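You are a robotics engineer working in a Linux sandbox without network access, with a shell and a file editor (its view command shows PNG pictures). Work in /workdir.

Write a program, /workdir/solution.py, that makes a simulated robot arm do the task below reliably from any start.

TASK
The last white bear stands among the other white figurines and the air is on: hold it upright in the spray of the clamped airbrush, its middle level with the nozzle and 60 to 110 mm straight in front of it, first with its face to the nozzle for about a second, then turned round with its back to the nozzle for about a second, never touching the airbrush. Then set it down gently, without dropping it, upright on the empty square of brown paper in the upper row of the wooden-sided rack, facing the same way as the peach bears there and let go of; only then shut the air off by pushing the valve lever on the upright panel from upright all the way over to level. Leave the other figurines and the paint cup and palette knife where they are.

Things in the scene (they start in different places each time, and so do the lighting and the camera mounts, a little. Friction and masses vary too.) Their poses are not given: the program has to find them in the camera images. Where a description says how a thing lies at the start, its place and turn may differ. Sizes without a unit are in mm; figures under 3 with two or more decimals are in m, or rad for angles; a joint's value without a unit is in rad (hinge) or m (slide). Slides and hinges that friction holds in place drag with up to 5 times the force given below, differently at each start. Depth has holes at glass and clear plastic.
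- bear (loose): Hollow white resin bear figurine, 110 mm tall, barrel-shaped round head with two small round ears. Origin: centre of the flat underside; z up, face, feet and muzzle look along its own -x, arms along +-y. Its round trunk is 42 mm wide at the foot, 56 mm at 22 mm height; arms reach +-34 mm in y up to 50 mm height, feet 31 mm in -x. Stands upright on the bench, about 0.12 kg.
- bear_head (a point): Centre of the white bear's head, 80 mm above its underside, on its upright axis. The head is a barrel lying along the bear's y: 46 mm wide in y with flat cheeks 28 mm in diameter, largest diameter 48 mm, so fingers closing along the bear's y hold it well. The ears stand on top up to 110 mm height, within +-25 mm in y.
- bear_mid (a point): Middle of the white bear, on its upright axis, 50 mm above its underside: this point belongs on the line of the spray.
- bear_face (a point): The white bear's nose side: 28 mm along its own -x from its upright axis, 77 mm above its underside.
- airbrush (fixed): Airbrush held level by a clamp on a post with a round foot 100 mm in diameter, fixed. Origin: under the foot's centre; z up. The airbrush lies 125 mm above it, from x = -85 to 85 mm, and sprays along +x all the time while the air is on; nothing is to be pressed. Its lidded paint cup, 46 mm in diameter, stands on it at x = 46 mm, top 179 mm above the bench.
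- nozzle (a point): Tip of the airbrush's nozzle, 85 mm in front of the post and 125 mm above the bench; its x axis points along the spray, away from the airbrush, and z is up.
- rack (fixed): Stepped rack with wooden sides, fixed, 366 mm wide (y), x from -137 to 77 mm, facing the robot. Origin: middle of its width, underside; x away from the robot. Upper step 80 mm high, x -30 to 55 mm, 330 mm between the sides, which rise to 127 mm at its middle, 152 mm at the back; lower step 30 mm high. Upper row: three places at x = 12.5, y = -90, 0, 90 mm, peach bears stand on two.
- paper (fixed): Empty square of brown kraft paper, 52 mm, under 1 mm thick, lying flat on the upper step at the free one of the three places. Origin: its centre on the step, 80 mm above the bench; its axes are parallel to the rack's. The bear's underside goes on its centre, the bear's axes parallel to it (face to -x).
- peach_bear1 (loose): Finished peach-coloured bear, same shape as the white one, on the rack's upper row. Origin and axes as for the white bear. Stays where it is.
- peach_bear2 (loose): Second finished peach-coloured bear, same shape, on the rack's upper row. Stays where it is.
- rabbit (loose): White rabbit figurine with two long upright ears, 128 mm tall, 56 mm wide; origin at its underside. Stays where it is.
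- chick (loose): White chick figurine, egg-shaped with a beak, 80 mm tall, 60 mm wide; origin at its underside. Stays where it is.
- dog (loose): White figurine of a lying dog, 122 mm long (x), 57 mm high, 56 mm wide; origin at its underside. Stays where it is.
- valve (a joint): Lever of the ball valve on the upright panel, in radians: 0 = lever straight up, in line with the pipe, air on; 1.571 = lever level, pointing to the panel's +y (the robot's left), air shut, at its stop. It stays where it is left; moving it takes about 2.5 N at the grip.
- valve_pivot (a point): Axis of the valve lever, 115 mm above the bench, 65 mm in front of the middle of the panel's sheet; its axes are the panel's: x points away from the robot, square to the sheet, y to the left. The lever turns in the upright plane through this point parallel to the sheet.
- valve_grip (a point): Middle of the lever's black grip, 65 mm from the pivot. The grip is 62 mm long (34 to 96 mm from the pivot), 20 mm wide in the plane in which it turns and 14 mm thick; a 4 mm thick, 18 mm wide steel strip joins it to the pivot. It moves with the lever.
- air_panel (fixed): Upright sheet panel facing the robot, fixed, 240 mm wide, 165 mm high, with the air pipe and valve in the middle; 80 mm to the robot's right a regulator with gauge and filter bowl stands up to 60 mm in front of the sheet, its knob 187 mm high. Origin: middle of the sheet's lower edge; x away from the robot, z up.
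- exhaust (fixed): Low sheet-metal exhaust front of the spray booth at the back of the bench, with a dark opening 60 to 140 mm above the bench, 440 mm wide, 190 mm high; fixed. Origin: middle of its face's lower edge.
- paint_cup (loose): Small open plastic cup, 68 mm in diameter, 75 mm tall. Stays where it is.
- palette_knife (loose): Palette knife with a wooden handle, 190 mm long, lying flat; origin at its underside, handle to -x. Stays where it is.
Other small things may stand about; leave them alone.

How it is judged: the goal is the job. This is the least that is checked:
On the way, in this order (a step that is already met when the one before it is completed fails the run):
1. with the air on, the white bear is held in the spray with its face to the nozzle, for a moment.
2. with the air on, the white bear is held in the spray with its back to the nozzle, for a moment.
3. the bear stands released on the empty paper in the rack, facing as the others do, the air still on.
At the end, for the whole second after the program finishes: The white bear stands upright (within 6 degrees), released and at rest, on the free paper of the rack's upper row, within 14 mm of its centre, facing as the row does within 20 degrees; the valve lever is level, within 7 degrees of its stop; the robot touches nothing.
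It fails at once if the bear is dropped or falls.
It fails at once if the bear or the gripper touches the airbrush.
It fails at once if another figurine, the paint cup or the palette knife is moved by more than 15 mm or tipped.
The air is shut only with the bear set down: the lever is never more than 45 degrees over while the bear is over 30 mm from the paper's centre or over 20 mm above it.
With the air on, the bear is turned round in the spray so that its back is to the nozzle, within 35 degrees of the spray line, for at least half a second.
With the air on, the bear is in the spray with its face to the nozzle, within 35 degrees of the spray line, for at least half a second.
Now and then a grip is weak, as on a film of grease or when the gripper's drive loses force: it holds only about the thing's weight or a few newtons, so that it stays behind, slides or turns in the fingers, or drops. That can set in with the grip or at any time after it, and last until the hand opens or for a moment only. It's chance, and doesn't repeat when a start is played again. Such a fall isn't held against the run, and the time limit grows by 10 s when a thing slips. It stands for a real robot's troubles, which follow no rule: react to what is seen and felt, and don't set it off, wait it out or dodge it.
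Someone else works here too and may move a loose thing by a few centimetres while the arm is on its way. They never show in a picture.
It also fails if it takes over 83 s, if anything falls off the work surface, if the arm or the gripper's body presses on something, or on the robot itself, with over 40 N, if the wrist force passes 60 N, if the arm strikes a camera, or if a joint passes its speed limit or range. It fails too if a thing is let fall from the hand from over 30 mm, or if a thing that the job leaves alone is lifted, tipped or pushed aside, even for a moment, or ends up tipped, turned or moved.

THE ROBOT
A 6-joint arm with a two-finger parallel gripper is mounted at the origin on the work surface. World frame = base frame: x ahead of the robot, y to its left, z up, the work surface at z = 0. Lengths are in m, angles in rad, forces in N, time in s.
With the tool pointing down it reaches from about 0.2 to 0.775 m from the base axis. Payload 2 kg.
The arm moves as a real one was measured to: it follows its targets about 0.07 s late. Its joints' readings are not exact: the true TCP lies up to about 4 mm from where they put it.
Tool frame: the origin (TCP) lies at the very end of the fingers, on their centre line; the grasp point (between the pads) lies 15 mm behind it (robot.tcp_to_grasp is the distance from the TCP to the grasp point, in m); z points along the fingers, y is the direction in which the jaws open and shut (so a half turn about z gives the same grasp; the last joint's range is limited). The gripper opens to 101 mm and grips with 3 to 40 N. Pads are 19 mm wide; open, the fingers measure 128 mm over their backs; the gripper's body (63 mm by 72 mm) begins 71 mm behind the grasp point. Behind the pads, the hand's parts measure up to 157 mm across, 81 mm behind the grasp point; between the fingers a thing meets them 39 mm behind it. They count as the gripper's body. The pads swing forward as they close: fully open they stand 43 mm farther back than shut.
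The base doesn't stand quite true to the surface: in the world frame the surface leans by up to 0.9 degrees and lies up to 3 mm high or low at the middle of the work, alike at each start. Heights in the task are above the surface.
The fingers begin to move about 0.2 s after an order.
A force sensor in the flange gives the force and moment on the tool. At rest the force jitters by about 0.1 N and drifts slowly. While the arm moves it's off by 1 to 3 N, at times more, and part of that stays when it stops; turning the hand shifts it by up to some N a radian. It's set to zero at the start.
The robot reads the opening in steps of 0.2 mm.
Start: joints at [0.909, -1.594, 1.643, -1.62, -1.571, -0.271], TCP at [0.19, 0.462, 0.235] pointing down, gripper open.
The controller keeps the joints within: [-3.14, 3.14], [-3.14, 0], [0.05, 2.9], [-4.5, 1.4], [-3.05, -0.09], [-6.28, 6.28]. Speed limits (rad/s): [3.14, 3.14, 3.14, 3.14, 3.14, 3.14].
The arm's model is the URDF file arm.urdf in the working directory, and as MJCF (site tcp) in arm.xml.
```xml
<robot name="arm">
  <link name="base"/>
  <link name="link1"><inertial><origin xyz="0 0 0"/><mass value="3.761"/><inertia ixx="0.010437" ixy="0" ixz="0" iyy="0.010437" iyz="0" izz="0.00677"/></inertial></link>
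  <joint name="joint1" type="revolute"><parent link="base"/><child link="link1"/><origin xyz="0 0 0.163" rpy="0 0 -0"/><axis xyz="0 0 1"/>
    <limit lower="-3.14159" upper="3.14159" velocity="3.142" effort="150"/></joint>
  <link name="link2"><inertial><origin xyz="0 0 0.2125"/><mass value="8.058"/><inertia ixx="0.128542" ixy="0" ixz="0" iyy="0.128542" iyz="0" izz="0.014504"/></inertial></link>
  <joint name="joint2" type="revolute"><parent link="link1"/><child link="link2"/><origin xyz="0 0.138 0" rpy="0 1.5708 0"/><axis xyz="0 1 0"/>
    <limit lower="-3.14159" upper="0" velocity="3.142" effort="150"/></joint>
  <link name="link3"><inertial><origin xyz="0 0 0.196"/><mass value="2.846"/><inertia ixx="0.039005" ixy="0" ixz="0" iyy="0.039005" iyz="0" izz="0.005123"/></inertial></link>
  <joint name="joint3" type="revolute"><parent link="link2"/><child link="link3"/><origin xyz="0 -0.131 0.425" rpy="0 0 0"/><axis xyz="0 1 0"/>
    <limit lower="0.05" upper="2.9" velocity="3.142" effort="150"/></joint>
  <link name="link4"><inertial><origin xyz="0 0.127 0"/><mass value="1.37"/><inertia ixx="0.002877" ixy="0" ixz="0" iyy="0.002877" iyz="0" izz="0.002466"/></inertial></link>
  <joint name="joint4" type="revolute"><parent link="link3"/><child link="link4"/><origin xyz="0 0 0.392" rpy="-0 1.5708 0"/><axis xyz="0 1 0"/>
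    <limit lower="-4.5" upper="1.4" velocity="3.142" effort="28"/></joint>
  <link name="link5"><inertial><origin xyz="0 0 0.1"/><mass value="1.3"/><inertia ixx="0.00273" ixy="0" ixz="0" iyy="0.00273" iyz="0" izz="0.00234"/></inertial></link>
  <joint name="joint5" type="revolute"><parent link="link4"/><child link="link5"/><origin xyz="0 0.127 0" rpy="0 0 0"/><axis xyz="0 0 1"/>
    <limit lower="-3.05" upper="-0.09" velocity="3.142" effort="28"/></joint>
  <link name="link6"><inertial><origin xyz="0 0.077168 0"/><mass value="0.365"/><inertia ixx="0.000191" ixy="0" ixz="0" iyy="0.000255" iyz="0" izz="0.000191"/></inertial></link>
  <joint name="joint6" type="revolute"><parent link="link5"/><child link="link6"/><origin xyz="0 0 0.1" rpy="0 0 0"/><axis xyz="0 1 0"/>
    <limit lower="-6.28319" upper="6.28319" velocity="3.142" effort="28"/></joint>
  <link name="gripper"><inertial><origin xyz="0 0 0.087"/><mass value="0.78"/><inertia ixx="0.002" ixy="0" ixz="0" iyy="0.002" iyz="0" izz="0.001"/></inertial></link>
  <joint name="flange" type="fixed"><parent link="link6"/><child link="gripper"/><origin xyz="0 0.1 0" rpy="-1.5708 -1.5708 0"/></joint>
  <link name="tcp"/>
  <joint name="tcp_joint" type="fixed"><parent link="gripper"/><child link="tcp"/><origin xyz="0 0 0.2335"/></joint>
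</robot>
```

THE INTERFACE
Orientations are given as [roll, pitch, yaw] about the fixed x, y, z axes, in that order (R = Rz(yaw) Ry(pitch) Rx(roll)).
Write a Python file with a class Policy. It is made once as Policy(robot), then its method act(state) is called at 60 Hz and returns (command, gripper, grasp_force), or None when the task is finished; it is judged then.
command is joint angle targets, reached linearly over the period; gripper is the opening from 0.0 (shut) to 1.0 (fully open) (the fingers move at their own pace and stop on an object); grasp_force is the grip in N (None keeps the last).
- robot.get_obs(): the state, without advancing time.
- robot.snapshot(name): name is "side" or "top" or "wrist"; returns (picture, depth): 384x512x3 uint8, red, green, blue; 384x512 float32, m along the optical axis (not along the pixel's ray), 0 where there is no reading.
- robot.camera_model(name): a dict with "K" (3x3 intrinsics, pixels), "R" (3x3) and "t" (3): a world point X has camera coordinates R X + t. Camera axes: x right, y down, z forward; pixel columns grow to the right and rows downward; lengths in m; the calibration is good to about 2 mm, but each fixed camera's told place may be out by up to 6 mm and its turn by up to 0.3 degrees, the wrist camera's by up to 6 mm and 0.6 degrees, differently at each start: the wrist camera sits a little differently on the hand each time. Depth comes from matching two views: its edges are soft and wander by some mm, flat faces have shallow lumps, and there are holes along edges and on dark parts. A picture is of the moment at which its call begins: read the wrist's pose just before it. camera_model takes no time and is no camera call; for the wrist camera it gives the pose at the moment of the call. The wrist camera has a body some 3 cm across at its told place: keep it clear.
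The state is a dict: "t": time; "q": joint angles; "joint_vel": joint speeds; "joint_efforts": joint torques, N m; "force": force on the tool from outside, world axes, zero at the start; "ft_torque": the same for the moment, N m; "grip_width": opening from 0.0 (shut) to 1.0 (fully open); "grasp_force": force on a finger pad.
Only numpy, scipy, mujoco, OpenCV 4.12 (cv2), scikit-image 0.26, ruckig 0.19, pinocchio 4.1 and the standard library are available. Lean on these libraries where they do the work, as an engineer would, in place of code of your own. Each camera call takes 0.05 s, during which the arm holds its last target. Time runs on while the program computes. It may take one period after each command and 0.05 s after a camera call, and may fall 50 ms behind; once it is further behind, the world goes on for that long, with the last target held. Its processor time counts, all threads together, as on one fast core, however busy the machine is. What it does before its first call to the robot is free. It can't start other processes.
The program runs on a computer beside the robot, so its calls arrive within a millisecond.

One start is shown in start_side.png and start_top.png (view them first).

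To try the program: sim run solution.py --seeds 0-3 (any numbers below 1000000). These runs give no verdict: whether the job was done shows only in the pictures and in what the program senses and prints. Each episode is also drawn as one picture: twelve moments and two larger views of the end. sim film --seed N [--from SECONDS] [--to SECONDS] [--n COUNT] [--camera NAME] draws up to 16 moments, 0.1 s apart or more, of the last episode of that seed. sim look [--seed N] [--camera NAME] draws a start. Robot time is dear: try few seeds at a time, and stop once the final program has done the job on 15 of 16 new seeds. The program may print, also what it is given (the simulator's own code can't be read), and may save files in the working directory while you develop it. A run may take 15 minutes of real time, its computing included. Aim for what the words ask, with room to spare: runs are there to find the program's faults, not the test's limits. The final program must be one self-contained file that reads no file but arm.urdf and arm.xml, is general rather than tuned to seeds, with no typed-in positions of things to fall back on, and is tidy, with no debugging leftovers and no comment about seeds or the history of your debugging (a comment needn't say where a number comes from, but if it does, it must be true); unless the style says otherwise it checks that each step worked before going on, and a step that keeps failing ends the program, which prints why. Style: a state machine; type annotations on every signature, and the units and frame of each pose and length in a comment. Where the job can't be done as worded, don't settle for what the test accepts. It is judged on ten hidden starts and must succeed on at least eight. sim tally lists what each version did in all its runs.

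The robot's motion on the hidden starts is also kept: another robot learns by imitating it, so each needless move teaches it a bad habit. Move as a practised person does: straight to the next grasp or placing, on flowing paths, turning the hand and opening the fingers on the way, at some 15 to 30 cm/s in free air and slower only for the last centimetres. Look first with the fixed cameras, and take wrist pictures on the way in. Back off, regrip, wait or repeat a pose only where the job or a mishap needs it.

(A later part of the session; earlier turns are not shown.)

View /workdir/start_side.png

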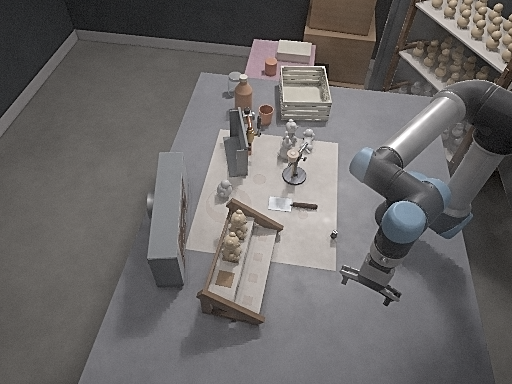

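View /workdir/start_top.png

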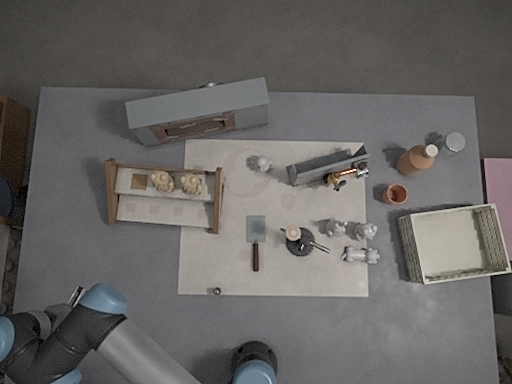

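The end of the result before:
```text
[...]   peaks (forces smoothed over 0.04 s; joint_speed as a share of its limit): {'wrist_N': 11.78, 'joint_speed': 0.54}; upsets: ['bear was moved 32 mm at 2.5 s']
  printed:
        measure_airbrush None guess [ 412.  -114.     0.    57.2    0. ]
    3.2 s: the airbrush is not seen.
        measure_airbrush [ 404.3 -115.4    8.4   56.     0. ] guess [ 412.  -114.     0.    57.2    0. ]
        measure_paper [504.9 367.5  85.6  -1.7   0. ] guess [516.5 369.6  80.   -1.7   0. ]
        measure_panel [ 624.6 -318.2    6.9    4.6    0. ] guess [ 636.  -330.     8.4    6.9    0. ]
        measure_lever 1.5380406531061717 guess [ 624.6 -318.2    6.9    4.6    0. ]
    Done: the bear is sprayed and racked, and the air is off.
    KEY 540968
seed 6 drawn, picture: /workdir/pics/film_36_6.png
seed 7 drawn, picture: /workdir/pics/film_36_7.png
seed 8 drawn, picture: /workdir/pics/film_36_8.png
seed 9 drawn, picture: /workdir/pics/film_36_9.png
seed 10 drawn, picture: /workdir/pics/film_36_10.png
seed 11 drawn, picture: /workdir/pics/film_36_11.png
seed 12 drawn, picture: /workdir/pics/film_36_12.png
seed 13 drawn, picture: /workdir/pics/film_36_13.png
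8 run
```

```bash
cd /workdir; sed -n '/^seed 7:/,/^seed 8:/p' dev/run.log; cd dev; python plot.py 7 4.5 5.7;  cp ../pics/a.png ../pics/b.png; python plot.py 9
```

View /workdir/pics/b.png

```text
seed 7: ran (23.95 s, 0.17 s of it while the program computed)
  peaks (forces smoothed over 0.04 s; joint_speed as a share of its limit): {'wrist_N': 13.69, 'joint_speed': 0.54}
  printed:
    0.0 SURVEY w 100.9 f 0.0 held None
        route len 0.82 direct 0.81 zmax 0.235 room [99 99 99 99 99 99 99 99 40 52] goal [3.14 0.  ] ms 15
    0.26 REACH w 100.9 f 0.0 held None
        measure_airbrush [457.3 -33.5   7.9  48.    0. ] guess [460. -38.   0.  52.   0.]
        match True [ 539.1 -256.9   10.7   -3.9    0. ] 580 0.95
        route len 0.09 direct 0.09 zmax 0.179 room [65 59 58 52 52 51 52 31 31 29] goal [3.07 0.  ] ms 14
    2.96 GRASP w 65.0 f 0.0 held None
        match True [ 540.3 -257.9   10.1   -4.6    0. ] 875 0.98
        match True [ 540.8 -257.8    9.6   -4.     0.5] 890 0.97
        route len 0.40 direct 0.36 zmax 0.189 room [19 28 43 50 39 47 32 32 28 34] goal [3.98 0.  ] ms 16
    4.69 SPRAY_FACE w 45.4 f 31.7 held [ 0.2  0.1 60.2]
    5.2 s: the bear slipped out of the fingers.
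    5.17 FIND_BEAR w 35.8 f 0.2 held None
        match True [ 539.3 -244.3   10.5   -3.7    0. ] 986 0.97
        route len 0.06 direct 0.06 zmax 0.216 room [52 51 51 52 50 50 50 50 51 27] goal [3.08 0.  ] ms 16
        match True [ 539.1 -244.5   10.3   -3.     0. ] 986 0.97
    5.81 REACH w 54.0 f 0.0 held None
        route len 0.05 direct 0.05 zmax 0.207 room [51 52 52 50 50 50 50 50 51 27] goal [3.09 0.  ] ms 18
    5.94 GRASP w 65.0 f 0.0 held None
        match True [ 539.5 -244.6   10.1   -3.3    0. ] 874 0.97
        match True [ 539.7 -244.6    9.5   -3.2    0.5] 878 0.97
        route len 0.38 direct 0.34 zmax 0.188 room [22 25 39 45 24 34 28 26 28 34] goal [3.98 0.  ] ms 16
    7.56 SPRAY_FACE w 45.4 f 31.5 held [ 0.2  0.1 60.2]
        match True [570.9  93.1  82.2  47.9   0.4] 869 0.97
    10.32 SPRAY_BACK w 45.4 f 31.2 held [ 0.2  0.1 60.2]
        match True [ 571.    92.7   82.2 -131.7    0.3] 855 0.97
        route len 0.27 direct 0.25 zmax 0.270 room [44 57 43 48 38 29 99 94 70 51] goal [3.26 0.  ] ms 16
    13.46 CARRY w 45.4 f 31.2 held [ 0.2  0.1 60.2]
        measure_paper [592.3 303.1  86.1   5.4   0. ] guess [599.2 306.1  80.    6.9   0. ]
        route len 0.07 direct 0.07 zmax 0.276 room [99 94 86 82 74 66 62 55 47 44] goal [3.24 0.  ] ms 27
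    15.01 SET_DOWN w 45.4 f 31.2 held [ 0.2  0.1 60.2]
        match True [592.5 303.3 159.8   5.5   0.3] 863 0.97
        match True [592.2 303.1  85.2   5.6   0.3] 879 0.97
    16.56 RELEASE w 45.4 f 32.2 held None
        match True [592.5 302.9  85.5   5.9   0. ] 853 0.97
        route len 0.61 direct 0.60 zmax 0.258 room [99 99 99 99 99 99 99 99 99 99] goal [3.23 0.  ] ms 23
    17.34 REACH_LEVER w 65.0 f 0.0 held None
        measure_panel [ 669.8 -242.6    8.5    2.2    0. ] guess [ 676.  -254.     7.9    5.2    0. ]
        route len 0.10 direct 0.10 zmax 0.255 room [99 99 99 99 99 99 99 99 99 99] goal [3.18 0.  ] ms 19
    19.51 PUSH_LEVER w -0.0 f 0.0 held None
        measure_lever 1.5605604018730912 guess [ 669.8 -242.6    8.5    2.2    0. ]
    Done: the bear is sprayed and racked, and the air is off.
    22.52 DONE w -0.0 f 0.0 held None
    KEY 414960
seed 8: ran (20.99 s, 0.11 s of it while the program computed)
4.508 GRASP [ 540.2 -257.8   70.2] 70.1 [-2.6  0.7 -0.3] 61.9 0.0
4.525 GRASP [ 540.2 -257.8   70.1] 70.1 [-2.7  0.7 -0. ] 59.9 0.0
4.542 GRASP [ 540.2 -257.8   70.1] 70.1 [-3.2  0.6  0.4] 57.9 0.0
4.558 GRASP [ 540.2 -257.8   70. ] 70.1 [-3.2  0.7  0.4] 55.7 0.0
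4.575 GRASP [ 540.2 -257.8   70. ] 70.1 [-2.9  1.   0.5] 53.5 0.0
4.592 GRASP [ 540.3 -257.9   70. ] 70.1 [-3.1  1.   0.4] 51.6 0.0
4.608 GRASP [ 540.3 -257.9   70.1] 70.1 [-3.2  1.2  0.3] 49.4 0.0
4.625 GRASP [ 540.3 -257.9   70. ] 70.1 [-3.1  1.1  0.7] 47.2 0.0
4.642 GRASP [ 540.3 -257.9   70.1] 70.1 [-5.9  3.7 22.1] 45.6 20.7
4.658 GRASP [ 540.5 -258.    70.4] 70.1 [-3.2  1.6  0.5] 45.4 31.3
4.675 GRASP [ 540.5 -258.    70.4] 70.1 [-2.6  1.6  3.1] 45.4 31.9
4.692 SPRAY_FACE [ 540.5 -258.    70.3] 70.1 [-2.8  1.1  2.6] 45.4 31.7
4.758 SPRAY_FACE [ 540.5 -258.    70.3] 70.1 [-2.8  1.   2.5] 45.4 31.7
4.775 SPRAY_FACE [ 540.5 -258.    70.3] 70.2 [-2.7  1.2  2.5] 45.4 31.7
4.792 SPRAY_FACE [ 540.5 -258.    70.3] 70.3 [-2.8  1.1  2.5] 45.4 31.7
4.808 SPRAY_FACE [ 540.5 -258.    70.4] 70.5 [-2.6  1.4  2.2] 45.4 31.7
4.825 SPRAY_FACE [ 540.5 -258.    70.3] 70.8 [-2.8  1.3  1. ] 45.4 31.7
4.842 SPRAY_FACE [ 540.4 -258.    70.4] 71.4 [-3.1  1.4  0.6] 45.4 31.5
4.858 SPRAY_FACE [ 540.3 -257.9   70.4] 72.0 [-3.4  1.  -0.2] 45.6 19.8
4.875 SPRAY_FACE [ 540.3 -257.9   70.5] 73.0 [-3.3  1.2 -0.9] 45.9 12.8
4.892 SPRAY_FACE [ 540.2 -257.8   70.7] 74.1 [-3.4  0.7 -0.9] 45.9 10.1
4.908 SPRAY_FACE [ 540.2 -257.8   71.1] 75.5 [-3.3  0.4 -1.8] 45.9 8.9
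4.925 SPRAY_FACE [ 540.1 -257.7   71.6] 77.2 [-2.9  0.2 -1.5] 45.9 8.4
4.942 SPRAY_FACE [ 540.1 -257.6   72.3] 79.1 [-3.5 -0.  -1.5] 45.9 8.0
4.958 SPRAY_FACE [ 540.  -257.4   73.2] 81.2 [-3.3 -0.2 -1. ] 45.9 7.7
4.975 SPRAY_FACE [ 539.9 -257.2   74.5] 83.6 [-3.2  0.3 -1.4] 45.9 7.4
4.992 SPRAY_FACE [ 539.8 -256.9   75.8] 86.1 [-3.4  0.  -1.2] 45.9 7.1
5.008 SPRAY_FACE [ 539.7 -256.5   77.5] 88.9 [-3.3  0.1 -0.9] 45.9 6.7
5.025 SPRAY_FACE [ 539.5 -256.    79.4] 91.8 [-3.4 -0.4 -1.4] 45.9 6.2
5.042 SPRAY_FACE [ 539.3 -255.2   81.5] 94.7 [-2.8 -0.6 -1.5] 45.9 6.0
5.058 SPRAY_FACE [ 539.1 -254.3   83.9] 97.8 [-3.8 -0.3 -1.9] 45.9 6.6
5.075 SPRAY_FACE [ 538.8 -253.2   86.4] 100.9 [-3.1  0.1 -0.5] 45.9 7.0
5.092 SPRAY_FACE [ 538.5 -251.8   89.2] 104.0 [-3.8  0.2 -1.7] 45.6 7.3
5.108 SPRAY_FACE [ 538.2 -250.2   92. ] 107.1 [-3.1 -0.5 -1.2] 45.6 7.4
5.125 SPRAY_FACE [ 537.8 -248.3   94.9] 110.1 [-3.3 -0.6 -0.6] 45.0 5.3
5.142 SPRAY_FACE [ 537.4 -246.1   98. ] 113.1 [-3.4 -1.7  0.1] 41.9 0.4
5.158 SPRAY_FACE [ 537.1 -243.8  101.1] 116.0 [-3.6 -1.1 -1.2] 38.8 0.2
5.175 FIND_BEAR [ 536.7 -241.2  104.2] 118.8 [-2.7 -2.7 -0.2] 35.8 0.2
5.192 FIND_BEAR [ 536.3 -238.4  107.3] 121.6 [-3.9 -2.1  0.1] 32.5 0.1
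5.208 FIND_BEAR [ 536.  -235.3  110.3] 124.4 [-2.7 -1.1 -0.1] 29.2 0.0
5.225 FIND_BEAR [ 535.7 -232.1  113.3] 127.2 [-4.1 -0.7  0.4] 25.9 0.0
5.242 FIND_BEAR [ 535.4 -228.8  116.2] 129.9 [-3.  -0.6  0.1] 22.6 0.0
5.258 FIND_BEAR [ 535.2 -225.3  119.1] 132.7 [-3.4  0.3  1.2] 19.3 0.0
5.275 FIND_BEAR [ 535.  -221.8  122. ] 135.5 [-3.7 -0.7 -0.2] 16.0 0.0
5.292 FIND_BEAR [ 534.9 -218.3  124.8] 138.3 [-4.4 -0.7 -0.9] 12.5 0.0
5.308 FIND_BEAR [ 534.9 -214.8  127.6] 141.2 [-4.3 -0.6 -0.5] 9.2 0.0
5.325 FIND_BEAR [ 534.9 -211.4  130.4] 144.1 [-4.2  0.1 -0.4] 5.7 0.0
5.342 FIND_BEAR [ 535.  -208.3  133.2] 147.1 [-3.3 -0.5 -0.9] 2.4 0.0
5.358 FIND_BEAR [ 535.2 -205.3  136. ] 150.1 [-3.7  0.  -1.3] 0.7 0.0
5.375 FIND_BEAR [ 535.3 -202.6  138.9] 153.2 [-3.4  0.3 -0.4] 0.2 0.0
5.392 FIND_BEAR [ 535.5 -200.3  141.8] 156.4 [-2.8  1.  -0.8] 1.3 0.0
5.408 FIND_BEAR [ 535.7 -198.3  144.7] 159.7 [-3.   1.8 -0.6] 3.3 0.0
5.425 FIND_BEAR [ 536.  -196.7  147.8] 163.0 [-3.7  1.9 -1.1] 5.3 0.0
5.442 FIND_BEAR [ 536.2 -195.6  150.9] 166.5 [-3.8  2.  -0.2] 7.5 0.0
5.458 FIND_BEAR [ 536.4 -194.9  154. ] 169.9 [-3.   1.7 -0.4] 9.4 0.0
5.475 FIND_BEAR [ 536.5 -194.6  157.2] 173.5 [-3.2  3.2 -1.1] 11.6 0.0
5.492 FIND_BEAR [ 536.6 -194.9  160.5] 177.0 [-4.6  2.3 -0.8] 13.8 0.0
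5.508 FIND_BEAR [ 536.7 -195.5  163.8] 180.6 [-3.9  2.4  0.8] 15.8 0.0
5.525 FIND_BEAR [ 536.8 -196.5  167.2] 184.1 [-3.1  2.9  0.3] 18.0 0.0
5.542 FIND_BEAR [ 536.8 -197.9  170.7] 187.6 [-4.3  1.8 -0.9] 20.2 0.0
5.558 FIND_BEAR [ 536.9 -199.6  174.2] 191.0 [-3.9  1.6 -0.9] 22.2 0.0
5.575 FIND_BEAR [ 536.8 -201.6  177.7] 194.2 [-3.8  1.6 -0.9] 24.4 0.0
5.592 FIND_BEAR [ 536.8 -203.7  181.2] 197.3 [-3.1  1.2 -1.5] 26.3 0.0
5.608 FIND_BEAR [ 536.7 -206.1  184.7] 200.1 [-3.3  0.9 -1.5] 28.5 0.0
5.625 FIND_BEAR [ 536.6 -208.5  188.2] 202.8 [-3.1 -0.1 -0.3] 30.7 0.0
5.642 FIND_BEAR [ 536.5 -210.8  191.4] 205.2 [-2.8  0.7 -0.2] 32.7 0.0
5.658 FIND_BEAR [ 536.4 -213.2  194.6] 207.3 [-3.6 -0.6  0.1] 34.9 0.0
5.675 FIND_BEAR [ 536.3 -215.4  197.6] 209.1 [-3.3 -0.6  0.5] 37.1 0.0
5.692 FIND_BEAR [ 536.2 -217.5  200.4] 210.7 [-3.1 -0.3  0.1] 39.1 0.0
```

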